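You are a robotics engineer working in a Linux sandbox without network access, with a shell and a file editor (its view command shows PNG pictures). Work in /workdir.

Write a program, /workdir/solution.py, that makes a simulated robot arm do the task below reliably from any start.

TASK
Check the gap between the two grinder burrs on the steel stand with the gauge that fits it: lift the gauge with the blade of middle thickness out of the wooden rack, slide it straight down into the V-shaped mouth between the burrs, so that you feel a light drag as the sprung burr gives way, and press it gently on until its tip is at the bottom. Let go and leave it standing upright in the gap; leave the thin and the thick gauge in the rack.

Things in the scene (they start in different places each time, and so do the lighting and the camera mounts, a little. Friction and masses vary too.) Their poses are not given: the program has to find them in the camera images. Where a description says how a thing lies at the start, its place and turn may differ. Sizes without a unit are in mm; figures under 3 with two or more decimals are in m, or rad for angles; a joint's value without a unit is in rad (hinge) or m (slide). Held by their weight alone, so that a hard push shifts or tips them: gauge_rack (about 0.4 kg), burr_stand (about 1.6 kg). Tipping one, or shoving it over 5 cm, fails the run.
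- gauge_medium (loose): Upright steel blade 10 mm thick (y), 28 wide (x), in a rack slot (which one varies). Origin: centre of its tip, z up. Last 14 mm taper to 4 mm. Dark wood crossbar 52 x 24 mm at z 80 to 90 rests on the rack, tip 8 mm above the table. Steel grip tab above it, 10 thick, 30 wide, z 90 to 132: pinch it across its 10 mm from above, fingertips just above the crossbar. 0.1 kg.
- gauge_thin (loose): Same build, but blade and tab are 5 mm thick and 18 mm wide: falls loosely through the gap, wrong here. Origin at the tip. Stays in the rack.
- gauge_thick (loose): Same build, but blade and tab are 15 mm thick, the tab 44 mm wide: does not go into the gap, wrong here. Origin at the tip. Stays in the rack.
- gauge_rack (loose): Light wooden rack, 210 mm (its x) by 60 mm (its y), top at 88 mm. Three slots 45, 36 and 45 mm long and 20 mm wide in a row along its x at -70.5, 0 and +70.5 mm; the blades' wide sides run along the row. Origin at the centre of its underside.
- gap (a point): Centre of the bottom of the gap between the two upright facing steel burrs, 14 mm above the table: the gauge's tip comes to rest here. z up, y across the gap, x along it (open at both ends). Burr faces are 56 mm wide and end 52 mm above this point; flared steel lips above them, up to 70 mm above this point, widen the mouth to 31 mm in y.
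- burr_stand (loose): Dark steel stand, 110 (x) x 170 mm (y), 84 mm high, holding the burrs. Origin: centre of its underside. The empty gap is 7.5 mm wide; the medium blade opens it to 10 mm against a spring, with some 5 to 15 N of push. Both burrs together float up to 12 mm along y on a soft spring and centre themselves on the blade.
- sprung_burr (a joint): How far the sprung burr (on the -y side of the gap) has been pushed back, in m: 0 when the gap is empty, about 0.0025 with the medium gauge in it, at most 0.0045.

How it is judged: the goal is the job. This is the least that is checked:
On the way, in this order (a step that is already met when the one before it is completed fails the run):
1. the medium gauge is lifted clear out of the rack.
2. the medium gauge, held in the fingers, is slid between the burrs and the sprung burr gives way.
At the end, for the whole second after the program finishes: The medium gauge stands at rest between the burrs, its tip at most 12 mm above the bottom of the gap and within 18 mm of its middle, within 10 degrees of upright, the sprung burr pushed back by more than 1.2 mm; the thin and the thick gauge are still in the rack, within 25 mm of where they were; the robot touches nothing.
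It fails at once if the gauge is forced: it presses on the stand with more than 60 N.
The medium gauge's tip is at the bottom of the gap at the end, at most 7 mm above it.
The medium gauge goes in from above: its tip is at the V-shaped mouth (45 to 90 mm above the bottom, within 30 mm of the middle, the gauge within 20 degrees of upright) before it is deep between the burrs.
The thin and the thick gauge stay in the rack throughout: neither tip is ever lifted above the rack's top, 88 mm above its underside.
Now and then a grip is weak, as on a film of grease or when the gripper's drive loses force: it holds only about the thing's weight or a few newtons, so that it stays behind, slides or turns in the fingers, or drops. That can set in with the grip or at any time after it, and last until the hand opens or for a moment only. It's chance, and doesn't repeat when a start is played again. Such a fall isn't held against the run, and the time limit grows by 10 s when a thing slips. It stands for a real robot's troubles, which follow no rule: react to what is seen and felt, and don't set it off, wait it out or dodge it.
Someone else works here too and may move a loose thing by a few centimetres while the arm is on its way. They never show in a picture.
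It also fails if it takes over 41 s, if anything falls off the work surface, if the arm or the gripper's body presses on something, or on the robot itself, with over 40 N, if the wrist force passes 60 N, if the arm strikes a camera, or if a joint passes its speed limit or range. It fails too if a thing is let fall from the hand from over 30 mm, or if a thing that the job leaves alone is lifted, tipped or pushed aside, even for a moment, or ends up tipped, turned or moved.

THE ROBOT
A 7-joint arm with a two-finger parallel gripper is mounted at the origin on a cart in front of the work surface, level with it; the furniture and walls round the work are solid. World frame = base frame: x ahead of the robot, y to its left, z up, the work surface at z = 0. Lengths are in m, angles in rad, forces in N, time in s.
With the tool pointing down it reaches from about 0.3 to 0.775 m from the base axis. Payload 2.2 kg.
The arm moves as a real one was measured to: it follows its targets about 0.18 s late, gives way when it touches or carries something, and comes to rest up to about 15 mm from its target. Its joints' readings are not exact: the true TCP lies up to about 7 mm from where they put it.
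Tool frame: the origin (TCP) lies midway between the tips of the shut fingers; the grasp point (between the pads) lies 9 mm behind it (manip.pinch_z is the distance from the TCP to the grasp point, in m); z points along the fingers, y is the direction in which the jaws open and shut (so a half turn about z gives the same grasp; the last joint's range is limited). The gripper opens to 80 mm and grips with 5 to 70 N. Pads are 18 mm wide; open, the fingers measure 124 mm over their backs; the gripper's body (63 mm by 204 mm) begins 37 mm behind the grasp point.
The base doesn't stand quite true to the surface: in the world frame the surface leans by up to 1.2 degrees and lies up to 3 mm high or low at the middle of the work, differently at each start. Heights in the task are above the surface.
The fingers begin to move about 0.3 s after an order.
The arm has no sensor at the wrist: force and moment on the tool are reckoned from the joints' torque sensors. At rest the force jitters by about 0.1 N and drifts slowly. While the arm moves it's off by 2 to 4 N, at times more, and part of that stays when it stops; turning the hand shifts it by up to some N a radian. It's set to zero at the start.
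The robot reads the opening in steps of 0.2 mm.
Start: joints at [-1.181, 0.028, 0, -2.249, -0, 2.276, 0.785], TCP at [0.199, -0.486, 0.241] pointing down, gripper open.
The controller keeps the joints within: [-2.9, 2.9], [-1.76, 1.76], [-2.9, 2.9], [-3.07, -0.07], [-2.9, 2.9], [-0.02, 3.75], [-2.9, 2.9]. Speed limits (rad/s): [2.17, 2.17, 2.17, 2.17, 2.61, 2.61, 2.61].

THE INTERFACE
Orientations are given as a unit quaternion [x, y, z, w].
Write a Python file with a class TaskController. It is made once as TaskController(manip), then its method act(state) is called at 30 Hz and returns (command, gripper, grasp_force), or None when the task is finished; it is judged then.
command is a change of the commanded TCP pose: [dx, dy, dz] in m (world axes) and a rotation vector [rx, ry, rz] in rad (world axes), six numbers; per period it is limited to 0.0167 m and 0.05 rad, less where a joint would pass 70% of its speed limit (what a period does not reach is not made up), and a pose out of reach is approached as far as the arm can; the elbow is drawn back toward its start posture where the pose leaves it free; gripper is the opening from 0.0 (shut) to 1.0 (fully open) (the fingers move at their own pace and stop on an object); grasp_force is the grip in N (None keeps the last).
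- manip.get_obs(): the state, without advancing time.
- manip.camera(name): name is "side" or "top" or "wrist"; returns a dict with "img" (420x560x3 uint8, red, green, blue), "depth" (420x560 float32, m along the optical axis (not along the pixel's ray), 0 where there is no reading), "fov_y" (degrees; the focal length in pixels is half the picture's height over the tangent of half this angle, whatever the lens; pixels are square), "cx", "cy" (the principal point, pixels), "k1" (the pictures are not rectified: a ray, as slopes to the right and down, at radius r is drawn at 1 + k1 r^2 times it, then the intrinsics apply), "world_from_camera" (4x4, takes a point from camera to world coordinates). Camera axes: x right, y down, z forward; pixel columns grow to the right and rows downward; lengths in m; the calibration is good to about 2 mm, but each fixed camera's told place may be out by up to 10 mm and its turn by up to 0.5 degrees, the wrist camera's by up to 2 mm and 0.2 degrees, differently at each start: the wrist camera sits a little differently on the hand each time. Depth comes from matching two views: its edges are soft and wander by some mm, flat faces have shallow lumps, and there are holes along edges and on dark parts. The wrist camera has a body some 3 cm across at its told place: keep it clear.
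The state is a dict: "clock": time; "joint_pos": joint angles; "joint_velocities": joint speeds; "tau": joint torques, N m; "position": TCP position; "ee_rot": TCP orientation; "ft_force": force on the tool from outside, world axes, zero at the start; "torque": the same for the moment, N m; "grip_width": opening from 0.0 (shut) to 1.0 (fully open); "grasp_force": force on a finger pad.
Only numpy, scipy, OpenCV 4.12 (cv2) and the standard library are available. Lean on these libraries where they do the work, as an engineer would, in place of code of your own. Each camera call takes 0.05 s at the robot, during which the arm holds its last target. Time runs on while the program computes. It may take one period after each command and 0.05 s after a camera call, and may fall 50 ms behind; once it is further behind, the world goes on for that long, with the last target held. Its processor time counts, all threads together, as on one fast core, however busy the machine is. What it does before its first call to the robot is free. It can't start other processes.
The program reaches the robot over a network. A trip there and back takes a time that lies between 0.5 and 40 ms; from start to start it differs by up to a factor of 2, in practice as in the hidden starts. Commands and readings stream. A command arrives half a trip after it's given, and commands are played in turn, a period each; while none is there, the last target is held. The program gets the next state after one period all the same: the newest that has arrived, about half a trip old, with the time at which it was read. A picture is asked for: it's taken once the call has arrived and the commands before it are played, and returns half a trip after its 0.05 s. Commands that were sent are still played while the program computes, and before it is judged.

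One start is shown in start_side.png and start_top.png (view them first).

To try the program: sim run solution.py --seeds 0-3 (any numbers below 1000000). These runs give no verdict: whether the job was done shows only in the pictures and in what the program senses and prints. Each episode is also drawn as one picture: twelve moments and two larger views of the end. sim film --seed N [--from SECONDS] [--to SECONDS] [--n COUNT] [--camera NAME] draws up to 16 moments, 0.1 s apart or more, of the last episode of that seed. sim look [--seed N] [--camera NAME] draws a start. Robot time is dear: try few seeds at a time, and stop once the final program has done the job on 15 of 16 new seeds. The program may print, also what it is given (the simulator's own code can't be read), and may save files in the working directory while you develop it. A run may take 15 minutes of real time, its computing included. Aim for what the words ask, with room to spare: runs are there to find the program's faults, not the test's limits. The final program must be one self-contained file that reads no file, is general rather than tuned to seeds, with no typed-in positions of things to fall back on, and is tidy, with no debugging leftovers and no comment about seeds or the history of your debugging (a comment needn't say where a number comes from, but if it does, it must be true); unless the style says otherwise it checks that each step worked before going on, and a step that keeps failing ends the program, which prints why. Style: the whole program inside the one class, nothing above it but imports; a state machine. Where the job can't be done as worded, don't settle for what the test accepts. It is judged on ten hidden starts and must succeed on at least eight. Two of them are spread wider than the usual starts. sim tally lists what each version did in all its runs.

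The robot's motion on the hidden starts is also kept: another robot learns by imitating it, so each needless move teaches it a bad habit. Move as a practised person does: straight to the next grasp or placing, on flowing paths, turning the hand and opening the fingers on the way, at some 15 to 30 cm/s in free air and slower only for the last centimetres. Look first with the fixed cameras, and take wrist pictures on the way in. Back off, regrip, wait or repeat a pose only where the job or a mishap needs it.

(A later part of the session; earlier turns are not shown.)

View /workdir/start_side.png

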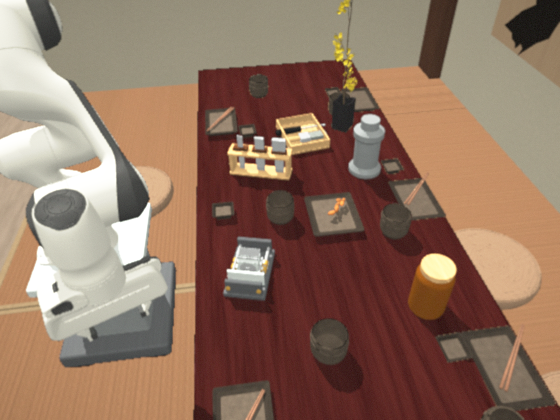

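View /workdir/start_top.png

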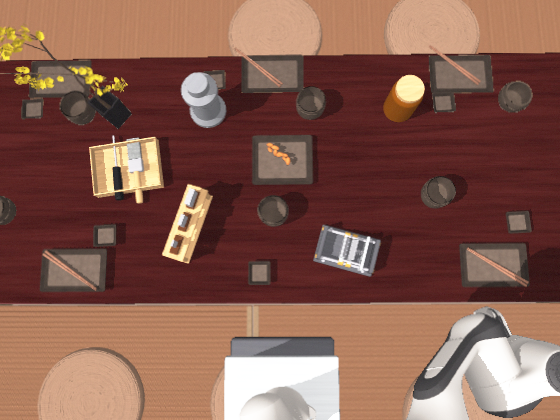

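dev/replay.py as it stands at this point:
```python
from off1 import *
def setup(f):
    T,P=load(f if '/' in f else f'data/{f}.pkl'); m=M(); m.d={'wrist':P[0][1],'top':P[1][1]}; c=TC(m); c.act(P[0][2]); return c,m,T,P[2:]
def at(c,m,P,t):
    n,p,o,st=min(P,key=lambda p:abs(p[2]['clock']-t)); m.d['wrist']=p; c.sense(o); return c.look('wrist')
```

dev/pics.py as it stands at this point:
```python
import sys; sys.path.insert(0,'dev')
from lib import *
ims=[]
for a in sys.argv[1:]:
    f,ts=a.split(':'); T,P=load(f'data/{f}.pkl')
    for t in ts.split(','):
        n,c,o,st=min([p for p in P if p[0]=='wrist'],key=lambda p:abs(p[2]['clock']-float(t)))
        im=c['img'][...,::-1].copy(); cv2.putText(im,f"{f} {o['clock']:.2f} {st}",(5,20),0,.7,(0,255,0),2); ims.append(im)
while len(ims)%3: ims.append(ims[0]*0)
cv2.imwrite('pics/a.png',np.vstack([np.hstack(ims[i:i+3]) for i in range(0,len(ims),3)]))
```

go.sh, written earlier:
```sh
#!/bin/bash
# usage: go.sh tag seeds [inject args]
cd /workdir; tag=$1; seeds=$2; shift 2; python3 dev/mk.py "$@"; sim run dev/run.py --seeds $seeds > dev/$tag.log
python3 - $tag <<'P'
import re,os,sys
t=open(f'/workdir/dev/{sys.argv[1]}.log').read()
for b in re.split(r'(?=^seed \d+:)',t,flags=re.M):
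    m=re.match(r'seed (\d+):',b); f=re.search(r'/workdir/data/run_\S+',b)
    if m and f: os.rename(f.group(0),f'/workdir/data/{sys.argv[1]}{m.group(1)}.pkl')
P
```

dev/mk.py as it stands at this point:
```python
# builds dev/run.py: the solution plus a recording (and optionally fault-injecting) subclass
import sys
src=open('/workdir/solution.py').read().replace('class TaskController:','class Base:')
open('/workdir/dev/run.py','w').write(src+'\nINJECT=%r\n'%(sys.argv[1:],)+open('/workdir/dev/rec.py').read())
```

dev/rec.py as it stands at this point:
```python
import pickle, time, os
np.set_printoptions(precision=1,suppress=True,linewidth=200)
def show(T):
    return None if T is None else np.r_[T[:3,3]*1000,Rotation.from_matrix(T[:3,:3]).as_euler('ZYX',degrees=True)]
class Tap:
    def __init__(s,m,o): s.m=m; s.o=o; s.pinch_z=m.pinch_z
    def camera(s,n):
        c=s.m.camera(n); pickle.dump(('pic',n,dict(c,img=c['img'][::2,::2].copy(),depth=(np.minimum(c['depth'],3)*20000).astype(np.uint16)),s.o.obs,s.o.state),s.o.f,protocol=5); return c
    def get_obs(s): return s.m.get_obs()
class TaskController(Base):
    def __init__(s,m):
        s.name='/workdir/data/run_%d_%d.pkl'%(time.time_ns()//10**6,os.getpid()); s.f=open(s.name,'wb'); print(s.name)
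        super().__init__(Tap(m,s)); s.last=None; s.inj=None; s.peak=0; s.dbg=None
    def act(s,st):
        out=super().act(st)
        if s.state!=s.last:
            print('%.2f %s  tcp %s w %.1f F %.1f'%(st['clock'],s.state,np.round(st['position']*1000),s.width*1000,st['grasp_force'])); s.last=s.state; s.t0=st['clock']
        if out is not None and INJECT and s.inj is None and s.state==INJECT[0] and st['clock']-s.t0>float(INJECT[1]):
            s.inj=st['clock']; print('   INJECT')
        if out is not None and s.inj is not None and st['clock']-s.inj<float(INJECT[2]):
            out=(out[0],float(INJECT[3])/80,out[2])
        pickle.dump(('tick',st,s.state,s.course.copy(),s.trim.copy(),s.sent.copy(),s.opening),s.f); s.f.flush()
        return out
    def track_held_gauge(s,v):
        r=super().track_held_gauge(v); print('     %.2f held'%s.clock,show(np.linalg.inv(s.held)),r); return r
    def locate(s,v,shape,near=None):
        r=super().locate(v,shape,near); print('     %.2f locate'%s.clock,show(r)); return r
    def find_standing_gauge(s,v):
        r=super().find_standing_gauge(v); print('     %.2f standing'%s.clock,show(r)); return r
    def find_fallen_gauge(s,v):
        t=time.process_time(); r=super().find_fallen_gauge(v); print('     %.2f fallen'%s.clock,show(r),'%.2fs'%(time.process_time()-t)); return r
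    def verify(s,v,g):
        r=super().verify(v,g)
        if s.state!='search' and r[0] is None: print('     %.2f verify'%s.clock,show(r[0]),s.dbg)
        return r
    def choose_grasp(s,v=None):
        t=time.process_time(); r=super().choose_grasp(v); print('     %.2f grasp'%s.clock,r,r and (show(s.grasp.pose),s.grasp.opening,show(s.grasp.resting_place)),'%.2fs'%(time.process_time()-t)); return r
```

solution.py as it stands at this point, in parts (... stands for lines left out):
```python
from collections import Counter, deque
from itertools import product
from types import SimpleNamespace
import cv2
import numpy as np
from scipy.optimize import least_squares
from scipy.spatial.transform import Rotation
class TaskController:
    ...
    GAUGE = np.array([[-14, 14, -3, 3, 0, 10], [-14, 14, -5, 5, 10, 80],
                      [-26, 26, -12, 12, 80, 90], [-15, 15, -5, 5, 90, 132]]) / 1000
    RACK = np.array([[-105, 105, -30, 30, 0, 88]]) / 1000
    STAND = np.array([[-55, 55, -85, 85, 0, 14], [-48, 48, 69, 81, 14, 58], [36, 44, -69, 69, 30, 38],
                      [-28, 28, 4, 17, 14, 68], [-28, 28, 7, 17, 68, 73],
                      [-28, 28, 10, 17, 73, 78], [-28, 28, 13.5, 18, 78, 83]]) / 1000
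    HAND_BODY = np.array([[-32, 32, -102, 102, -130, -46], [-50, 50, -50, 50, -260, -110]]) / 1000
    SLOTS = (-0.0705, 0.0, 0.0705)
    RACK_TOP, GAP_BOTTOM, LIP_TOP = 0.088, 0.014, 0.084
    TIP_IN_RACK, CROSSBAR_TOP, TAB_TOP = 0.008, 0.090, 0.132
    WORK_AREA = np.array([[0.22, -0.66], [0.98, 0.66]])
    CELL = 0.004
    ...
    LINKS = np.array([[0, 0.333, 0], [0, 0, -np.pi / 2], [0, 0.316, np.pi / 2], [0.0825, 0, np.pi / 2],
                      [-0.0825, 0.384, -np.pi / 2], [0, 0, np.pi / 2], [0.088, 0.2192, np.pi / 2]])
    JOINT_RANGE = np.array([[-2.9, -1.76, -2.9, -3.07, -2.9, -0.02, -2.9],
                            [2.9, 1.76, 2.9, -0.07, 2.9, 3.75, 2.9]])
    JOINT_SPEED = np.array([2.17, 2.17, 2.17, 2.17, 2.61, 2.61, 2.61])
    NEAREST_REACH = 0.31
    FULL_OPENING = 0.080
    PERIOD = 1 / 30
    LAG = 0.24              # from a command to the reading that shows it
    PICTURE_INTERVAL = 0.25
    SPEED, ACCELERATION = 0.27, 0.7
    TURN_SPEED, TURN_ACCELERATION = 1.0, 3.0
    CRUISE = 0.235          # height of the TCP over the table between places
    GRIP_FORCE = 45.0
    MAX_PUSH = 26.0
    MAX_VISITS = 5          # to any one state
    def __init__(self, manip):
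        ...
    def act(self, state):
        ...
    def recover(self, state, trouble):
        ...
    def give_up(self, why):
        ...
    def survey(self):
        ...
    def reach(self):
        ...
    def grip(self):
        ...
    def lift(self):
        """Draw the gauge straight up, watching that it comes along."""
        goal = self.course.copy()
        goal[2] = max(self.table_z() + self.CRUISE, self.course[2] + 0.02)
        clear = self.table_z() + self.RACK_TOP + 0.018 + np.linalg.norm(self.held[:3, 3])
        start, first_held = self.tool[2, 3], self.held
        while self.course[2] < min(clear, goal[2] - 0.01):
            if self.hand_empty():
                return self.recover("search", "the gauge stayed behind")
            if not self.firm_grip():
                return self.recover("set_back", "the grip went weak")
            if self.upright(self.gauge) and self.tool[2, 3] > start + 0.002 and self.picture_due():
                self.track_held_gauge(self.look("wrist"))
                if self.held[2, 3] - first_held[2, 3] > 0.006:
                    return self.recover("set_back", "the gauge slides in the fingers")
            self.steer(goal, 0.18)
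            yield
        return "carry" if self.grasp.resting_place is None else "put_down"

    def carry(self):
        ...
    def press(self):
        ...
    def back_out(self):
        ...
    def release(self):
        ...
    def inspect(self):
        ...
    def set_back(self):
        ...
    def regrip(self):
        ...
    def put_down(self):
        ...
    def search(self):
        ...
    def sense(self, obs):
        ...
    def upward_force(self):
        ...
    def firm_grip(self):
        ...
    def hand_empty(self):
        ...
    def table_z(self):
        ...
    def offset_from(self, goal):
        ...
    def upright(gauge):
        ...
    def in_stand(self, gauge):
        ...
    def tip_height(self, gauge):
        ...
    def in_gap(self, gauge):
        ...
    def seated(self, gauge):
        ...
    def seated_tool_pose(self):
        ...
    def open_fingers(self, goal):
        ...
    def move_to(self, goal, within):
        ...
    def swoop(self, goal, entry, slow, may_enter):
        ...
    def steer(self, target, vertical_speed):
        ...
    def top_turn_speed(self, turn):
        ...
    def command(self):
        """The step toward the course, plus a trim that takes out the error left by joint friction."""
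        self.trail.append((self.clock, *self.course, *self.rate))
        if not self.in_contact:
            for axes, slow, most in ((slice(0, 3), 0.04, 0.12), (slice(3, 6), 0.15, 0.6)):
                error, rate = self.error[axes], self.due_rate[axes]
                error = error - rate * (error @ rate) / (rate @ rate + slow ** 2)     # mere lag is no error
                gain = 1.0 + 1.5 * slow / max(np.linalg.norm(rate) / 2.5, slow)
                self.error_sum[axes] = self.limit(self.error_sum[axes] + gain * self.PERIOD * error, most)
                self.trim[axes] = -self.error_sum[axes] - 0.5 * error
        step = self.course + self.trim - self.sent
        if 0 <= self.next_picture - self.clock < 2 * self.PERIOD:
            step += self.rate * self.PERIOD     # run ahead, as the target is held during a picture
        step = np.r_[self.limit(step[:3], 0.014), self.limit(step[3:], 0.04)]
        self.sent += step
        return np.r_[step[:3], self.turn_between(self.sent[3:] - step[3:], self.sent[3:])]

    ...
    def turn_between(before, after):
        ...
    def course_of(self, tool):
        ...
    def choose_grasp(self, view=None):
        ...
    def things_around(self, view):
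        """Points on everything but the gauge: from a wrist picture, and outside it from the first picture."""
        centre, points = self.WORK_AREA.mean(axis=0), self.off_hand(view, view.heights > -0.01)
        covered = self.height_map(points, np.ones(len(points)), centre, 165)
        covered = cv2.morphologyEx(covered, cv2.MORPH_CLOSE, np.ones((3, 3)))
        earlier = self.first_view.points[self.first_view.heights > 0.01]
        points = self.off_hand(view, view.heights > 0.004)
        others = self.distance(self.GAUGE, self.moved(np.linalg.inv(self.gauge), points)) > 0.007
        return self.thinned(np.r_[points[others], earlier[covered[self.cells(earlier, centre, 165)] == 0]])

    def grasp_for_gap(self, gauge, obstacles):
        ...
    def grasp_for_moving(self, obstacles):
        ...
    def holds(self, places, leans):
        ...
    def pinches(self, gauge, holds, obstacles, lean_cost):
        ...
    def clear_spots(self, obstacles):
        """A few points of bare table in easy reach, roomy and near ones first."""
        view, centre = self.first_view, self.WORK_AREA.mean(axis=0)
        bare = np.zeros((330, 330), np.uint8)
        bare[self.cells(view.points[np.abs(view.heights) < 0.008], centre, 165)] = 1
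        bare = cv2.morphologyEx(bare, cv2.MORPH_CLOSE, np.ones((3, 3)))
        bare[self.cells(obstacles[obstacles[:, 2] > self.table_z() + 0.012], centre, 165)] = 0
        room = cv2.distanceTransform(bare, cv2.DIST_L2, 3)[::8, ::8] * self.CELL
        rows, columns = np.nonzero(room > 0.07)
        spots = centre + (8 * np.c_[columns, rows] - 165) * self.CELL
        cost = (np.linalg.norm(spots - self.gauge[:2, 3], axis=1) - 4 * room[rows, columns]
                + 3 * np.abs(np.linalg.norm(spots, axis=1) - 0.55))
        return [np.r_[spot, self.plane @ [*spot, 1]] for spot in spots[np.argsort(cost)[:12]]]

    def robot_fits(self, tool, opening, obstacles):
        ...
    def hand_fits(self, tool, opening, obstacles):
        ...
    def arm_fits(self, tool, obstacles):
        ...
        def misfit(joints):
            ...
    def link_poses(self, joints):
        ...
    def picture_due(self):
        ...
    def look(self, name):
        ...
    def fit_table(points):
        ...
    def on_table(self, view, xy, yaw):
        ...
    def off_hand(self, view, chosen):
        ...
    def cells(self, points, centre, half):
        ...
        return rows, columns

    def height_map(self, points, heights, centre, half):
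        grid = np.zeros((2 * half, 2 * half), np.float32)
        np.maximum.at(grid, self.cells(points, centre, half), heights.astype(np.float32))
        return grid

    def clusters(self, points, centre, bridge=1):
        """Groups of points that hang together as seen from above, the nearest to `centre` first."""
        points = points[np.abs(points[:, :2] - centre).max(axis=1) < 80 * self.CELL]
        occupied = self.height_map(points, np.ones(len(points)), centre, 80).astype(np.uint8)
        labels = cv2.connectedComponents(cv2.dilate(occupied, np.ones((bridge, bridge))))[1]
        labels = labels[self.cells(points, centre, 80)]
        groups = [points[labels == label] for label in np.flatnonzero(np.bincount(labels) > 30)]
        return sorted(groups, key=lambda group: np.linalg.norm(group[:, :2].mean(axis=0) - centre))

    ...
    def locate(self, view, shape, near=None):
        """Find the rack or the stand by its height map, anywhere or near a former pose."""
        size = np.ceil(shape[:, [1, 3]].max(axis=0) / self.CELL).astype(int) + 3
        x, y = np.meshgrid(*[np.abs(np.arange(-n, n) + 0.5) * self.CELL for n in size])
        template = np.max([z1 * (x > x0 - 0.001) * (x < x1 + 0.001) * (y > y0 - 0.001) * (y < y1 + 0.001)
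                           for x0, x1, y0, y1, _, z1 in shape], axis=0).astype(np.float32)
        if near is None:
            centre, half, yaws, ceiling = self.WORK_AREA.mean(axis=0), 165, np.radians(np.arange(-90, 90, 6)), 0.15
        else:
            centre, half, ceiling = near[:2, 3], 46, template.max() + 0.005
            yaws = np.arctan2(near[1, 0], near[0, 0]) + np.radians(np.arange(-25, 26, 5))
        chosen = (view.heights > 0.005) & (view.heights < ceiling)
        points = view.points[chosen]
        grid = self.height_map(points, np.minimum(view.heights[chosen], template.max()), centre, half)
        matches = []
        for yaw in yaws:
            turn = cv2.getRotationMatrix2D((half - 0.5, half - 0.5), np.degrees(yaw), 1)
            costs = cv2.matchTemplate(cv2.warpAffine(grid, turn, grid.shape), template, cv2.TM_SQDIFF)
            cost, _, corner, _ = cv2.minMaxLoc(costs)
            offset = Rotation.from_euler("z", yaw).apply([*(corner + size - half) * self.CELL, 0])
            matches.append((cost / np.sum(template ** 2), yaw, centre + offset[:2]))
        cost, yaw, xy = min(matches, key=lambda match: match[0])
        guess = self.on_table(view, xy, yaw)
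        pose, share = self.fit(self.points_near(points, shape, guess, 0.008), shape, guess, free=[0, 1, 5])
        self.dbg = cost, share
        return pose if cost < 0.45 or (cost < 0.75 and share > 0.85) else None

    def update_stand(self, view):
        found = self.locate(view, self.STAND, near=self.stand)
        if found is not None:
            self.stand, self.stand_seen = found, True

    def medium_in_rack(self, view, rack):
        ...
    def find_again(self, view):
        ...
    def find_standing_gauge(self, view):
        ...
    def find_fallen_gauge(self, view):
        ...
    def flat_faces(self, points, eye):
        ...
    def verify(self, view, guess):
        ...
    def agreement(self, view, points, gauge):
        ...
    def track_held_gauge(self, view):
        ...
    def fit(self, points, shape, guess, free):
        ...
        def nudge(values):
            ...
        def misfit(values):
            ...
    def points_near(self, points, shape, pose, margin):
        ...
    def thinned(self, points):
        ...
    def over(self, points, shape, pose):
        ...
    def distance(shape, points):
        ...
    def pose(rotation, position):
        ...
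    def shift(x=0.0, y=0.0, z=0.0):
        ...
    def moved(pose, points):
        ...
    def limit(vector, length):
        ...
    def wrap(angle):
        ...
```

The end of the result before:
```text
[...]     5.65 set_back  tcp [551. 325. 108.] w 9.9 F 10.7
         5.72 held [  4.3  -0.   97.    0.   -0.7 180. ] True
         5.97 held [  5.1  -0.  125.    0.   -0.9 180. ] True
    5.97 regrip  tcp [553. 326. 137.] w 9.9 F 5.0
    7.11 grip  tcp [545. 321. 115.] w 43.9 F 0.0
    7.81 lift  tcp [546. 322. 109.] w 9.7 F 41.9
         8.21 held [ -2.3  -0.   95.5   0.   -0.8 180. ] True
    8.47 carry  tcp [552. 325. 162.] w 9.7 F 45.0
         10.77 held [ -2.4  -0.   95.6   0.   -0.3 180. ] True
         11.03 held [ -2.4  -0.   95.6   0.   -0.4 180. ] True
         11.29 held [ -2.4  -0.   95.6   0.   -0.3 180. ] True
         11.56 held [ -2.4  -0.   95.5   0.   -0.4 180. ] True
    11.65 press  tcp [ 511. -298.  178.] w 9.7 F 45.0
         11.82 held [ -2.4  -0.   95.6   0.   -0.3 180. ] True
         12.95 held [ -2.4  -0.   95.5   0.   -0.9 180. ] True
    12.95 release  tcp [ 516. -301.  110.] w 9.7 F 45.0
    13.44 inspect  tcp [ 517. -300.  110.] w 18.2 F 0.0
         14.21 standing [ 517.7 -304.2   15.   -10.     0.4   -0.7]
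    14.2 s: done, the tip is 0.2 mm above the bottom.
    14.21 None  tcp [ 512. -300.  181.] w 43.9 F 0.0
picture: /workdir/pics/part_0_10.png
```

```bash
cd /workdir; python3 - <<'E'
exec(open('dev/ed.py').read())
rep("self.trim[axes] = -self.error_sum[axes] - 0.5 * error","self.trim[axes] -= 0.5 * (self.trim[axes] + self.error_sum[axes] + 0.5 * error)")
rep("self.RACK_TOP + 0.018 +","self.RACK_TOP + 0.026 +")
save()
r=open('dev/rec.py').read()
r=r.replace("s.inj is None and s.state==INJECT[0] and st['clock']-s.t0>float(INJECT[1]):","s.inj is None and ((s.state==INJECT[0] and st['clock']-s.t0>float(INJECT[1])) or (INJECT[0]=='near' and s.state=='carry' and s.offset_from(s.stand)[0]<float(INJECT[1]))):")
open('dev/rec.py','w').write(r)
E
dev/go.sh e 12-13 lift 0.65 0.3 18; dev/go.sh f 14-15 near 0.05 0.3 18;  cat dev/e.log dev/f.log | grep -v -e ' held ' -e ' locate '
```

```text
seed 12: ran (18.24 s, 0.19 s of it while the program computed)
  peaks (forces smoothed over 0.04 s; joint_speed as a share of its limit): {'wrist_N': 15.18, 'joint_speed': 0.39}
  printed:
    /workdir/data/run_1799218848939_2175.pkl
         0.00 grasp True (array([  0.,   0.,  95.,   0.,   0., 180.]), 0.044000000000000004, None) 0.02s
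    0.00 reach  tcp [ 200. -486.  242.] w 80.0 F 0.0
         3.28 standing [357.7 286.3   6.6   9.1  -1.5  -1.2]
         3.54 standing [358.3 287.9   6.7   9.7  -1.7  -1. ]
         3.81 standing [357.4 289.7   6.5   9.2  -1.6  -0.8]
         4.08 standing [356.8 290.6   6.4   9.8  -1.6  -0.7]
    4.47 grip  tcp [353. 290. 115.] w 43.9 F 0.0
    5.21 lift  tcp [355. 292. 101.] w 9.7 F 45.0
       INJECT
    6.00 carry  tcp [358. 293. 178.] w 9.7 F 45.0
    6.7 s, carry: the gauge dropped.
    6.70 search  tcp [372. 210. 233.] w 4.1 F 0.0
         8.33 standing [359.8 290.7   6.7   7.2  -1.8  -0.9]
         8.33 grasp True (array([  0.,   0.,  95.,   0.,   0., 180.]), 0.044000000000000004, None) 0.02s
    8.33 reach  tcp [364. 277. 248.] w 43.9 F 0.0
         8.60 standing [359.9 291.    6.8   7.7  -1.8  -0.9]
         8.87 standing [359.1 291.9   6.9   7.7  -1.8  -0.8]
         9.13 standing [357.8 293.1   6.8   5.7  -1.7  -0.6]
         9.40 standing [357.2 291.7   6.7   6.6  -1.7  -0.6]
    9.90 grip  tcp [355. 292. 114.] w 43.9 F 0.0
    10.63 lift  tcp [355. 293. 103.] w 9.7 F 44.7
    11.43 carry  tcp [355. 292. 178.] w 9.7 F 44.7
    14.30 press  tcp [ 421. -245.  183.] w 9.7 F 44.7
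    15.60 release  tcp [ 427. -248.  115.] w 9.7 F 44.9
    16.10 inspect  tcp [ 428. -248.  115.] w 17.2 F 0.0
         16.87 standing [ 427.  -252.5   18.9  -10.8   -1.3   -1.2]
    16.9 s: done, the tip is -0.2 mm above the bottom.
    16.87 None  tcp [ 424. -247.  183.] w 43.9 F 0.0
seed 13: stopped at 41.00 s: out of time (41.0 s, 1.26 s of it while the program computed)
  peaks (forces smoothed over 0.04 s; joint_speed as a share of its limit): {'wrist_N': 13.63, 'joint_speed': 0.63}; upsets: ['burr_stand was moved 32 mm at 35.6 s']
  printed:
    /workdir/data/run_1799218849282_2176.pkl
         0.00 grasp True (array([  0.,  -0.,  95.,   0.,   0., 180.]), 0.044000000000000004, None) 0.02s
    0.00 reach  tcp [ 200. -486.  242.] w 80.0 F 0.0
         3.50 standing [627.5 269.1  11.8 -10.5  -0.7  -0.3]
         3.77 standing [627.8 269.3  11.9 -10.7  -0.7  -0.2]
         4.03 standing [627.5 270.8  12.  -10.5  -0.7  -0.1]
         4.30 standing [626.9 271.3  12.   -9.   -0.7  -0.1]
    4.66 grip  tcp [629. 271. 120.] w 43.9 F 0.0
    5.39 lift  tcp [630. 273. 105.] w 9.7 F 45.0
       INJECT
    6.15 carry  tcp [626. 271. 184.] w 9.7 F 45.0
    7.0 s, carry: the gauge dropped.
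    6.95 search  tcp [644. 154. 238.] w 4.1 F 0.0
         8.45 standing None
         8.45 fallen [596.1 216.    7.1  11.3  -0.7  83.2] 0.57s
         8.45 grasp True (array([   0. ,   -6.5,   61.5,  -90. ,  -85. , -180. ]), 0.063, array([360.3, 311.6,   4.7, 131.3,  -0.7,  83.2])) 0.36s
    8.45 reach  tcp [630. 222. 258.] w 43.9 F 0.0
    12.37 grip  tcp [604. 160.  20.] w 63.0 F 0.0
    13.10 lift  tcp [606. 162.   9.] w 27.4 F 44.9
    14.20 put_down  tcp [611. 164. 143.] w 27.4 F 44.9
    18.73 search  tcp [408. 353.  11.] w 27.4 F 45.0
         20.53 standing None
         20.53 fallen [367.  309.2   9.8 132.6   0.1  83.5] 0.15s
         20.53 grasp True (array([ -0. ,  -6.8,  61.5, -90. , -85. , 180. ]), 0.063, array([361.5, 310.2,  10.8, 132.6,   0.1,  83.5])) 0.12s
    20.53 reach  tcp [409. 354. 172.] w 63.0 F 0.0
    22.38 grip  tcp [408. 350.  23.] w 63.0 F 0.0
    23.12 lift  tcp [410. 352.   9.] w 27.4 F 44.9
    24.22 put_down  tcp [414. 353. 146.] w 27.4 F 44.9
    26.52 search  tcp [406. 352.  14.] w 27.4 F 44.9
         28.25 standing None
         28.25 fallen [365.8 307.5   9.4 133.8   0.3  83.2] 0.21s
         28.25 grasp True (array([  0. ,  -7.2, 108. , -90. , -55. , 180. ]), 0.063, None) 0.03s
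    28.25 reach  tcp [407. 352. 178.] w 63.0 F 0.0
    30.98 grip  tcp [445. 379.  28.] w 63.0 F 0.0
    31.68 lift  tcp [446. 380.  15.] w 29.6 F 44.3
    33.04 carry  tcp [444. 379. 196.] w 29.6 F 44.4
seed 12 drawn, picture: /workdir/pics/film_36_12.png
seed 13 drawn, picture: /workdir/pics/film_36_13.png
2 run
seed 14: ran (12.37 s, 0.14 s of it while the program computed)
  peaks (forces smoothed over 0.04 s; joint_speed as a share of its limit): {'wrist_N': 9.07, 'joint_speed': 0.31}
  printed:
    /workdir/data/run_1799218986105_2213.pkl
         0.00 grasp True (array([ -0.,   0.,  95.,   0.,   0., 180.]), 0.044000000000000004, None) 0.02s
    0.00 reach  tcp [ 200. -486.  242.] w 80.0 F 0.0
         2.99 standing [492.4 187.4   8.4  13.   -1.3  -1.2]
         2.99 grasp True (array([  0.,   0.,  95.,   0.,   0., 180.]), 0.044000000000000004, None) 0.02s
         3.26 standing [492.4 188.    8.4  12.4  -1.4  -1.1]
         3.52 standing [491.9 189.7   8.1  14.   -1.4  -1. ]
         3.79 standing [491.4 190.    8.   13.7  -1.4  -1. ]
    4.19 grip  tcp [489. 191. 116.] w 43.9 F 0.0
    4.92 lift  tcp [490. 191. 102.] w 9.7 F 45.0
    5.72 carry  tcp [493. 192. 182.] w 9.7 F 45.0
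       INJECT
    8.49 press  tcp [ 431. -312.  186.] w 17.7 F 0.0
    9.79 release  tcp [ 436. -314.  129.] w 9.7 F 45.0
    10.29 inspect  tcp [ 437. -315.  129.] w 17.2 F 0.0
         10.99 standing [ 431.4 -319.5   17.7   11.8   -0.5   -1.6]
    11.0 s: done, the tip is 0.0 mm above the bottom.
    10.99 None  tcp [ 433. -314.  184.] w 43.9 F 0.0
seed 15: ran (10.28 s, 0.15 s of it while the program computed)
  peaks (forces smoothed over 0.04 s; joint_speed as a share of its limit): {'wrist_N': 8.63, 'joint_speed': 0.29}
  printed:
    /workdir/data/run_1799218986323_2214.pkl
         0.00 grasp True (array([  0.,   0.,  95.,   0.,   0., 180.]), 0.044000000000000004, None) 0.02s
    0.00 reach  tcp [ 200. -486.  242.] w 80.0 F 0.0
         2.94 standing [542.7 155.7  11.   -5.6  -0.9   0.3]
         3.21 standing [543.4 156.9  11.1  -6.5  -1.    0.5]
         3.48 standing [543.3 158.1  11.1  -6.2  -1.1   0.6]
         3.74 standing [543.  159.1  11.   -5.3  -1.    0.6]
    4.17 grip  tcp [541. 158. 118.] w 43.9 F 0.0
    4.91 lift  tcp [542. 158. 105.] w 9.7 F 45.0
    5.71 carry  tcp [545. 158. 187.] w 9.7 F 45.0
       INJECT
    7.61 press  tcp [476. -99. 174.] w 17.9 F 0.7
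    7.8 s, press: the gauge slipped out in the mouth.
    7.84 search  tcp [ 479. -102.  159.] w 4.1 F 0.9
         8.81 standing [ 475.8 -103.7   12.9  -13.3   -0.7    0.3]
    8.81 inspect  tcp [ 476. -102.  173.] w 43.9 F 0.0
         8.91 standing [ 476.  -103.6   12.9  -22.3   -0.6    0.4]
    8.9 s: done, the tip is -0.3 mm above the bottom.
    8.91 None  tcp [ 476. -101.  180.] w 43.9 F 0.0
seed 14 drawn, picture: /workdir/pics/film_38_14.png
seed 15 drawn, picture: /workdir/pics/film_38_15.png
2 run
```

```bash
cd /workdir; awk '/^seed 13:/{p=1} p' dev/e.log | tail -42; cd dev; cat > t8.py <<'E'
from replay import *
np.set_printoptions(precision=2,suppress=True,linewidth=220)
T,P=load('data/e13.pkl')
for r in T[::12]:
    if 33<r[0]['clock']<41: print(round(r[0]['clock'],1),'q',r[0]['joint_pos'],'course',r[2],'trim',r[3],'tcp',r[0]['position'])
E
python3 t8.py; cd ..; python3 dev/pics.py e13:20.53,36.5,39
```

View /workdir/pics/a.png

```text
         35.77 locate None
         36.04 held [  0.   -6.2 110.3 -90.  -55.2 180. ] True
         36.04 locate None
         36.30 held [  0.   -6.3 110.4 -90.  -55.1 180. ] True
         36.30 locate None
         36.57 held [  0.   -6.3 110.3 -90.  -54.9 180. ] True
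         36.57 locate None
         36.83 held [  0.   -6.2 110.2 -90.  -54.8 180. ] True
         36.83 locate None
         37.09 held [  0.   -6.2 110.3 -90.  -55.  180. ] True
         37.09 locate None
         37.36 held [  0.   -6.2 110.3 -90.  -55.1 180. ] True
         37.36 locate None
         37.62 held [  0.   -6.3 110.3 -90.  -55.2 180. ] True
         37.62 locate None
         37.89 held [  0.   -6.2 110.1 -90.  -54.6 180. ] True
         37.89 locate None
         38.16 held [  0.   -6.2 110.3 -90.  -55.1 180. ] True
         38.16 locate None
         38.42 held [  0.   -6.3 110.4 -90.  -55.2 180. ] True
         38.42 locate None
         38.68 held [  0.   -6.2 110.3 -90.  -54.9 180. ] True
         38.68 locate None
         38.95 held [  0.   -6.2 110.3 -90.  -55.2 180. ] True
         38.95 locate None
         39.22 held [  0.   -6.3 110.3 -90.  -55.  180. ] True
         39.22 locate None
         39.48 held [  0.   -6.3 110.3 -90.  -55.1 180. ] True
         39.48 locate None
         39.75 held [  0.   -6.3 110.3 -90.  -55.2 180. ] True
         39.75 locate None
         40.02 held [  0.   -6.2 110.2 -90.  -54.9 180. ] True
         40.02 locate None
         40.28 held [  0.   -6.2 110.2 -90.  -54.8 180. ] True
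         40.28 locate None
         40.54 held [  0.   -6.2 110.2 -90.  -54.8 180. ] True
         40.54 locate None
         40.81 held [  0.   -6.2 110.2 -90.  -55.1 180. ] True
         40.81 locate None
seed 12 drawn, picture: /workdir/pics/film_36_12.png
seed 13 drawn, picture: /workdir/pics/film_36_13.png
2 run
33.1 q [ 0.72  0.54 -0.   -1.55 -0.02  1.6   0.76] course [ 0.45  0.38  0.24  0.76  0.48 -0.01] trim [0.   0.01 0.   0.01 0.07 0.03] tcp [0.44 0.38 0.21]
33.5 q [ 0.7   0.43 -0.02 -1.59 -0.03  1.63  0.69] course [ 0.47  0.3   0.27  0.88  0.22 -0.  ] trim [-0.    0.01  0.    0.02  0.07  0.02] tcp [0.46 0.37 0.26]
33.9 q [ 0.57  0.15 -0.08 -1.98 -0.04  2.01  0.37] course [ 0.51  0.2   0.27  1.02 -0.08 -0.  ] trim [-0.01  0.    0.    0.03  0.07  0.01] tcp [0.5  0.26 0.27]
34.3 q [ 0.44 -0.   -0.19 -2.24  0.18  2.31 -0.15] course [ 0.55  0.09  0.27  1.15 -0.36  0.  ] trim [-0.    0.01  0.01  0.02  0.07 -0.  ] tcp [0.52 0.15 0.27]
34.7 q [ 0.29  0.   -0.31 -2.25  0.56  2.32 -0.78] course [ 0.58 -0.01  0.27  1.27 -0.6   0.  ] trim [ 0.01  0.01  0.01  0.03  0.07 -0.01] tcp [0.55 0.05 0.27]
35.1 q [ 0.06  0.2  -0.34 -2.    0.81  2.02 -1.21] course [ 0.62 -0.11  0.27  1.36 -0.8   0.01] trim [ 0.01  0.01  0.01  0.03  0.07 -0.02] tcp [ 0.59 -0.05  0.27]
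35.5 q [-0.23  0.5  -0.27 -1.62  0.9   1.69 -1.39] course [ 0.65 -0.2   0.25  1.43 -0.94  0.01] trim [ 0.02  0.01  0.01  0.04  0.07 -0.04] tcp [ 0.63 -0.15  0.26]
36.0 q [-0.46  0.83 -0.15 -1.17  0.91  1.48 -1.41] course [ 0.67 -0.25  0.23  1.44 -0.97  0.01] trim [ 0.02  0.01  0.01  0.04  0.02 -0.03] tcp [ 0.66 -0.22  0.23]
36.6 q [-0.56  0.95 -0.05 -0.97  0.87  1.41 -1.36] course [ 0.67 -0.25  0.23  1.44 -0.97  0.01] trim [ 0.02 -0.    0.01  0.01  0.03  0.  ] tcp [ 0.67 -0.24  0.23]
37.1 q [-0.61  0.97  0.03 -0.95  0.81  1.41 -1.33] course [ 0.67 -0.25  0.23  1.44 -0.96  0.01] trim [ 0.02 -0.01  0.01  0.    0.03  0.  ] tcp [ 0.67 -0.24  0.23]
37.6 q [-0.65  0.97  0.1  -0.95  0.76  1.43 -1.32] course [ 0.67 -0.25  0.23  1.44 -0.97  0.01] trim [ 0.02 -0.01  0.   -0.    0.03 -0.  ] tcp [ 0.67 -0.25  0.23]
38.2 q [-0.68  0.98  0.16 -0.95  0.72  1.44 -1.3 ] course [ 0.67 -0.25  0.23  1.44 -0.96  0.01] trim [ 0.02 -0.01  0.   -0.    0.03 -0.  ] tcp [ 0.67 -0.25  0.23]
38.7 q [-0.7   0.98  0.21 -0.95  0.68  1.46 -1.29] course [ 0.67 -0.25  0.23  1.44 -0.97  0.01] trim [ 0.02 -0.01  0.   -0.01  0.03 -0.  ] tcp [ 0.67 -0.25  0.23]
39.2 q [-0.72  0.98  0.25 -0.95  0.65  1.47 -1.28] course [ 0.67 -0.25  0.23  1.44 -0.97  0.01] trim [ 0.02 -0.01  0.   -0.01  0.03 -0.  ] tcp [ 0.67 -0.25  0.23]
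39.8 q [-0.74  0.99  0.28 -0.95  0.63  1.47 -1.28] course [ 0.67 -0.25  0.23  1.44 -0.97  0.01] trim [ 0.02 -0.01  0.   -0.01  0.03  0.  ] tcp [ 0.67 -0.25  0.23]
40.3 q [-0.75  0.99  0.31 -0.95  0.61  1.48 -1.27] course [ 0.67 -0.25  0.23  1.44 -0.96  0.01] trim [ 0.01 -0.01  0.   -0.01  0.03  0.  ] tcp [ 0.67 -0.25  0.23]
40.8 q [-0.76  0.99  0.33 -0.95  0.59  1.48 -1.26] course [ 0.67 -0.25  0.23  1.44 -0.96  0.01] trim [ 0.01 -0.01  0.   -0.01  0.03  0.01] tcp [ 0.67 -0.25  0.23]
```

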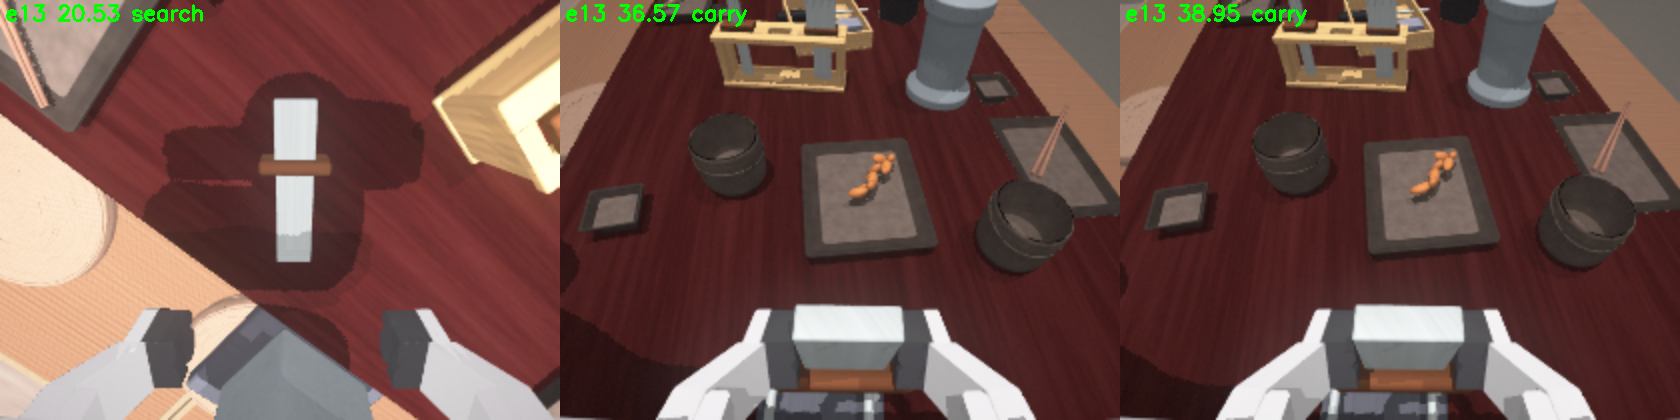

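```bash
cd /workdir; python3 - <<'E'
exec(open('dev/ed.py').read())
between('''        chosen = (view.heights > 0.005) & (view.heights < ceiling)''','    def update_stand','''        chosen = (view.heights > 0.005) & (view.heights < ceiling)
        points = view.points[chosen]
        grid = self.height_map(points, np.minimum(view.heights[chosen], template.max()), centre, half)
        hidden = 1 - self.coverage(view.points[view.heights < ceiling], centre, half)
        total, matches = np.sum(template ** 2), []
        for yaw in yaws:
            turn = cv2.getRotationMatrix2D((half - 0.5, half - 0.5), np.degrees(yaw), 1)
            misfit = cv2.matchTemplate(cv2.warpAffine(grid, turn, grid.shape), template, cv2.TM_SQDIFF) / total
            if near is not None:
                unseen = cv2.matchTemplate(cv2.warpAffine(hidden, turn, grid.shape, borderValue=1),
                                           template ** 2, cv2.TM_CCORR) / total
                misfit = (misfit - 0.9 * unseen) / (1 - 0.9 * unseen)
            cost, _, corner, _ = cv2.minMaxLoc(misfit)
            offset = Rotation.from_euler("z", yaw).apply([*(corner + size - half) * self.CELL, 0])
            matches.append((cost, yaw, centre + offset[:2]))
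        cost, yaw, xy = min(matches, key=lambda match: match[0])
        guess = self.on_table(view, xy, yaw)
        pose, share = self.fit(self.points_near(points, shape, guess, 0.008), shape, guess, free=[0, 1, 5])
        self.dbg = cost, share, pose
        return pose if cost < 0.5 and (near is None or share > 0.7) else None

''')
rep('''    def clusters(''','''    def coverage(self, points, centre, half):
        """A grid that is 1 where a picture's points cover the ground and 0 elsewhere."""
        return cv2.morphologyEx(self.height_map(points, np.ones(len(points)), centre, half), cv2.MORPH_CLOSE, np.ones((3, 3)))

    def clusters(''')
rep('''        covered = self.height_map(points, np.ones(len(points)), centre, 165)
        covered = cv2.morphologyEx(covered, cv2.MORPH_CLOSE, np.ones((3, 3)))
''','''        covered = self.coverage(points, centre, 165)
''')
rep('''        bare = np.zeros((330, 330), np.uint8)
        bare[self.cells(view.points[np.abs(view.heights) < 0.008], centre, 165)] = 1
        bare = cv2.morphologyEx(bare, cv2.MORPH_CLOSE, np.ones((3, 3)))
''','''        bare = self.coverage(view.points[np.abs(view.heights) < 0.008], centre, 165).astype(np.uint8)
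''')
save()
E
cd dev; cat > t9.py <<'E'
from replay import *
import re
rng=np.random.default_rng(0)
for f in ('a5','a6','b5','b7','e13','d8','d9','b4'):
    c,m,T,P=setup(f); s0=c.stand.copy()
    for p in P:
        if p[3] in('search','carry','inspect','press') and not (f=='e13' and p[2]['clock']>37):
            v=at(c,m,P,p[2]['clock']); t=time.process_time(); r=c.locate(v,c.STAND,near=c.shift(*rng.uniform(-.025,.025,2))@s0); print(f,p[3],round(p[2]['clock'],2),r is not None,show(c.dbg[2])[:4],np.round(c.dbg[:2],2).tolist(),'tilt',round(np.degrees(np.arccos(-c.tool[2,2]))),round(time.process_time()-t,3))
c,m,T,P=setup('e13'); v=at(c,m,P,20.53); c.gauge=c.find_fallen_gauge(v); ob=c.things_around(v)
hf,af=c.hand_fits,c.arm_fits
def rf(t,o,obs):
    a,b=hf(t,o,obs),af(t,obs); print(show(t),o,a,b); return a and b
c.robot_fits=rf; c.grasp_for_gap(c.gauge,ob)
E
OMP_NUM_THREADS=1 python3 t9.py
```

```text
a5 search 8.94 True [ 596.8 -302.8   -1.    -7.5] [0.25, 0.89] tilt 2 0.018
a5 search 16.7 True [ 604.7 -306.9    3.7   -7.2] [0.17, 0.85] tilt 55 0.016
a5 search 19.78 True [ 607.8 -299.7   -0.2   -7.1] [0.21, 0.78] tilt 43 0.014
a5 search 22.19 True [ 597.6 -302.9   -0.1   -7.6] [0.16, 0.9] tilt 1 0.014
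a5 search 24.07 True [ 598.4 -302.     0.5   -7.7] [0.34, 0.82] tilt 1 0.016
a5 search 27.13 True [ 605.2 -300.2    0.2   -7.8] [0.18, 0.8] tilt 25 0.011
a5 search 29.48 True [ 599.6 -301.2   -0.5   -7.8] [0.24, 0.87] tilt 12 0.012
a5 search 31.81 False [ 600.1 -289.3    0.4   -7.5] [0.6, 0.71] tilt 1 0.019
a5 search 33.8 True [ 597.7 -302.7   -0.3   -7.3] [0.31, 0.98] tilt 0 0.015
a6 search 8.79 True [ 529.9 -334.1    7.6   -4.5] [0.2, 0.91] tilt 1 0.017
a6 carry 16.94 True [ 530.8 -336.7    5.9   -4.3] [0.41, 0.92] tilt 4 0.014
a6 carry 17.24 True [ 532.3 -334.7    6.1   -3.9] [0.28, 0.93] tilt 10 0.014
a6 carry 17.57 True [ 532.6 -330.8    6.4   -3.9] [0.31, 0.79] tilt 27 0.015
a6 carry 17.88 True [ 530.5 -328.4    6.4   -3.5] [0.25, 0.74] tilt 39 0.015
a6 press 19.31 True [ 531.2 -323.6    5.7   -3.6] [0.23, 0.86] tilt 44 0.016
a6 press 20.27 True [ 533.2 -330.6    5.2   -3.7] [0.26, 0.87] tilt 55 0.013
a6 carry 21.44 True [ 534.9 -328.     5.9   -3.7] [0.17, 0.82] tilt 56 0.012
a6 carry 21.74 True [ 531.8 -327.2    6.2   -3.6] [0.22, 0.96] tilt 58 0.013
a6 press 23.14 True [ 533.3 -319.4    5.7   -3.5] [0.24, 0.86] tilt 54 0.012
a6 inspect 24.74 False [ 545.6 -315.8    5.9  -23.4] [0.25, 0.5] tilt 54 0.019
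b5 search 9.12 False [ 679.2 -185.6    2.8   17.4] [0.97, 0.0] tilt 2 0.007
b5 search 21.96 False [ 680.3 -184.8    1.6   17.4] [1.0, 0.0] tilt 6 0.007
b5 carry 30.1 True [ 601.5 -299.1   -2.1   -6.8] [0.11, 0.96] tilt 38 0.017
b5 carry 30.42 True [ 601.4 -299.9   -2.6   -7. ] [0.19, 0.77] tilt 48 0.015
b5 carry 30.73 True [ 598.1 -299.5   -2.9   -6.6] [0.26, 0.92] tilt 52 0.016
b5 press 32.21 True [ 596.3 -295.5   -3.4   -6.6] [0.29, 0.85] tilt 55 0.015
b5 inspect 33.58 False [ 601.4 -308.8   -3.3  -27.4] [0.39, 0.67] tilt 55 0.014
b7 search 8.82 True [ 414.8 -240.7    1.8   -9.4] [0.29, 0.96] tilt 1 0.015
b7 search 19.7 True [ 413.1 -244.1   -0.5   -9.1] [0.27, 0.86] tilt 6 0.017
b7 carry 26.31 True [ 411.6 -251.1   -2.    -9. ] [0.17, 0.91] tilt 23 0.015
b7 carry 26.61 True [ 410.3 -250.5   -2.1   -9.6] [0.26, 0.88] tilt 14 0.014
b7 carry 26.91 True [ 410.6 -247.2   -1.6   -8. ] [0.35, 0.91] tilt 4 0.016
b7 carry 27.21 True [ 411.3 -245.9   -0.8   -7.8] [0.25, 0.93] tilt 8 0.013
b7 carry 27.54 True [ 414.  -243.4   -0.3   -9.5] [0.27, 0.92] tilt 20 0.015
b7 carry 27.84 True [ 413.1 -241.5   -0.4   -9.1] [0.3, 0.83] tilt 30 0.014
b7 carry 28.14 True [ 412.4 -240.4   -0.4   -8.5] [0.22, 0.77] tilt 37 0.012
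b7 carry 28.44 True [ 411.5 -240.7   -0.6   -8.3] [0.23, 0.79] tilt 39 0.01
b7 carry 28.74 True [ 413.5 -240.9   -0.7   -8.8] [0.22, 0.83] tilt 41 0.013
b7 press 30.07 True [ 412.3 -241.8   -1.4   -8.7] [0.24, 0.84] tilt 45 0.014
b7 inspect 31.44 False [ 409.7 -243.7   -1.    -8. ] [0.3, 0.6] tilt 45 0.013
e13 search 8.45 False [ 765.7 -137.9    9.    17.6] [0.94, 0.0] tilt 1 0.007
e13 search 20.53 False [ 573.  -135.5    6.1  -12.4] [0.88, 0.0] tilt 2 0.006
e13 search 28.25 False [ 567.3 -138.     6.   -12.4] [0.84, 0.0] tilt 2 0.006
e13 carry 35.51 False [ 650.8 -204.1   -2.1  -21.8] [0.4, 0.53] tilt 47 0.015
e13 carry 35.77 True [ 644.3 -298.5   -1.9   -5.8] [0.37, 0.97] tilt 51 0.014
e13 carry 36.04 False [ 635.1 -308.6   -2.1  -10. ] [0.61, 0.93] tilt 53 0.023
e13 carry 36.3 False [ 634.1 -306.7   -2.6  -11.6] [0.61, 0.94] tilt 55 0.015
e13 carry 36.57 False [ 646.3 -316.5   -2.9    0.2] [0.64, 0.94] tilt 55 0.019
e13 carry 36.83 False [ 642.  -312.2   -3.    -4.8] [0.63, 0.98] tilt 55 0.028
d8 carry 8.68 True [ 477.9 -183.3    5.5    9.9] [0.19, 0.93] tilt 1 0.015
d8 carry 8.93 True [ 476.8 -184.4    4.6    9.6] [0.21, 0.94] tilt 1 0.016
d8 carry 9.2 True [ 476.1 -184.1    4.     9.8] [0.21, 0.95] tilt 1 0.015
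d8 press 9.46 True [ 488.1 -170.     3.5   10. ] [0.19, 0.94] tilt 1 0.015
d8 press 9.72 True [ 488.2 -169.4    3.4   10.1] [0.32, 0.86] tilt 1 0.016
d8 press 10.76 True [ 484.9 -168.2    3.2   10. ] [0.21, 0.93] tilt 1 0.02
d8 inspect 12.03 True [ 485.5 -170.4    3.5   10. ] [0.23, 0.93] tilt 1 0.016
d9 carry 7.4 True [ 577.7 -250.4    6.2    9.4] [0.19, 0.94] tilt 1 0.023
d9 carry 7.65 True [ 576.7 -250.6    5.4    9.6] [0.14, 0.9] tilt 1 0.018
d9 carry 7.92 True [ 576.2 -250.9    4.7    9.5] [0.22, 0.94] tilt 1 0.022
d9 carry 8.18 True [ 557.3 -261.1    4.8    9.6] [0.25, 0.94] tilt 1 0.017
d9 carry 8.45 True [ 557.4 -260.4    4.8    9.9] [0.3, 0.93] tilt 1 0.021
d9 carry 8.72 True [ 557.2 -260.7    4.7    9.6] [0.25, 0.92] tilt 2 0.015
d9 carry 9.0 True [ 556.7 -260.8    4.5    9.4] [0.23, 0.95] tilt 1 0.016
d9 carry 9.28 True [ 556.9 -260.8    4.5    9.6] [0.2, 0.94] tilt 1 0.018
d9 press 9.55 True [ 556.7 -260.     4.5    9.3] [0.19, 0.95] tilt 1 0.016
d9 press 10.59 True [ 556.5 -258.6    4.2    9.7] [0.22, 0.93] tilt 2 0.026
d9 inspect 11.9 True [ 559.4 -260.1    4.5    9.4] [0.2, 0.91] tilt 1 0.018
b4 carry 7.06 True [ 493.8 -209.5    6.7  -14.6] [0.22, 0.91] tilt 0 0.019
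b4 search 8.59 True [ 495.  -208.8    7.8  -14.6] [0.21, 0.91] tilt 1 0.019
b4 search 10.32 True [ 497.2 -210.4    8.4  -14.7] [0.15, 0.87] tilt 0 0.018
b4 search 12.77 True [ 492.9 -209.5    7.4  -13.5] [0.21, 0.92] tilt 1 0.018
b4 search 14.46 True [ 494.7 -209.3    8.5  -15. ] [0.39, 0.86] tilt 1 0.024
b4 search 25.61 True [ 498.  -206.     4.7  -14.1] [0.16, 0.94] tilt 27 0.017
b4 search 29.62 True [ 493.5 -212.5    6.9  -14.3] [0.16, 0.88] tilt 0 0.016
b4 search 33.63 True [ 493.  -212.3    5.6  -14.2] [0.15, 0.93] tilt 0 0.015
b4 search 37.63 True [ 492.6 -211.8    6.8  -14.7] [0.2, 0.9] tilt 0 0.018
[445.6 381.5  15.9  42.5  38.5 179.9] 0.063 False True
[444.8 380.7  17.   42.5  48.5 179.8] 0.063 False True
[452.2 387.5  16.8  42.5  38.5 179.9] 0.063 False True
[446.5 382.3  14.9  42.5  28.5 179.9] 0.063 False True
[451.4 386.8  17.8  42.5  48.5 179.8] 0.063 False True
[ 445.6  381.5   15.9 -137.5  -38.5 -179.9] 0.063 False True
[ 444.8  380.7   17.  -137.5  -48.5 -179.8] 0.063 False True
[453.1 388.4  15.9  42.5  28.5 179.9] 0.063 False True
[ 452.2  387.5   16.8 -137.5  -38.5 -179.9] 0.063 False True
[445.6 381.5  15.9  42.5  38.5 179.9] 0.043000000000000003 False True
[ 446.5  382.3   14.9 -137.5  -28.5 -179.9] 0.063 False True
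[ 451.4  386.8   17.8 -137.5  -48.5 -179.8] 0.063 False True
[444.8 380.7  17.   42.5  48.5 179.8] 0.043000000000000003 False True
[447.6 383.3  14.3  42.5  18.5 179.9] 0.063 False True
[452.2 387.5  16.8  42.5  38.5 179.9] 0.043000000000000003 False True
[ 453.1  388.4   15.9 -137.5  -28.5 -179.9] 0.063 False True
[446.5 382.3  14.9  42.5  28.5 179.9] 0.043000000000000003 False True
[451.4 386.8  17.8  42.5  48.5 179.8] 0.043000000000000003 False True
[ 445.6  381.5   15.9 -137.5  -38.5 -179.9] 0.043000000000000003 False True
[454.2 389.3  15.3  42.5  18.5 179.9] 0.063 False True
[ 444.8  380.7   17.  -137.5  -48.5 -179.8] 0.043000000000000003 False True
[453.1 388.4  15.9  42.5  28.5 179.9] 0.043000000000000003 False True
[ 447.6  383.3   14.3 -137.5  -18.5 -179.9] 0.063 False True
[ 452.2  387.5   16.8 -137.5  -38.5 -179.9] 0.043000000000000003 False True
[ 446.5  382.3   14.9 -137.5  -28.5 -179.9] 0.043000000000000003 False True
[ 451.4  386.8   17.8 -137.5  -48.5 -179.8] 0.043000000000000003 False True
[ 454.2  389.3   15.3 -137.5  -18.5 -179.9] 0.063 False True
[447.6 383.3  14.3  42.5  18.5 179.9] 0.043000000000000003 False True
[ 453.1  388.4   15.9 -137.5  -28.5 -179.9] 0.043000000000000003 False True
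[454.2 389.3  15.3  42.5  18.5 179.9] 0.043000000000000003 False True
[ 447.6  383.3   14.3 -137.5  -18.5 -179.9] 0.043000000000000003 False True
[ 454.2  389.3   15.3 -137.5  -18.5 -179.9] 0.043000000000000003 False True
```

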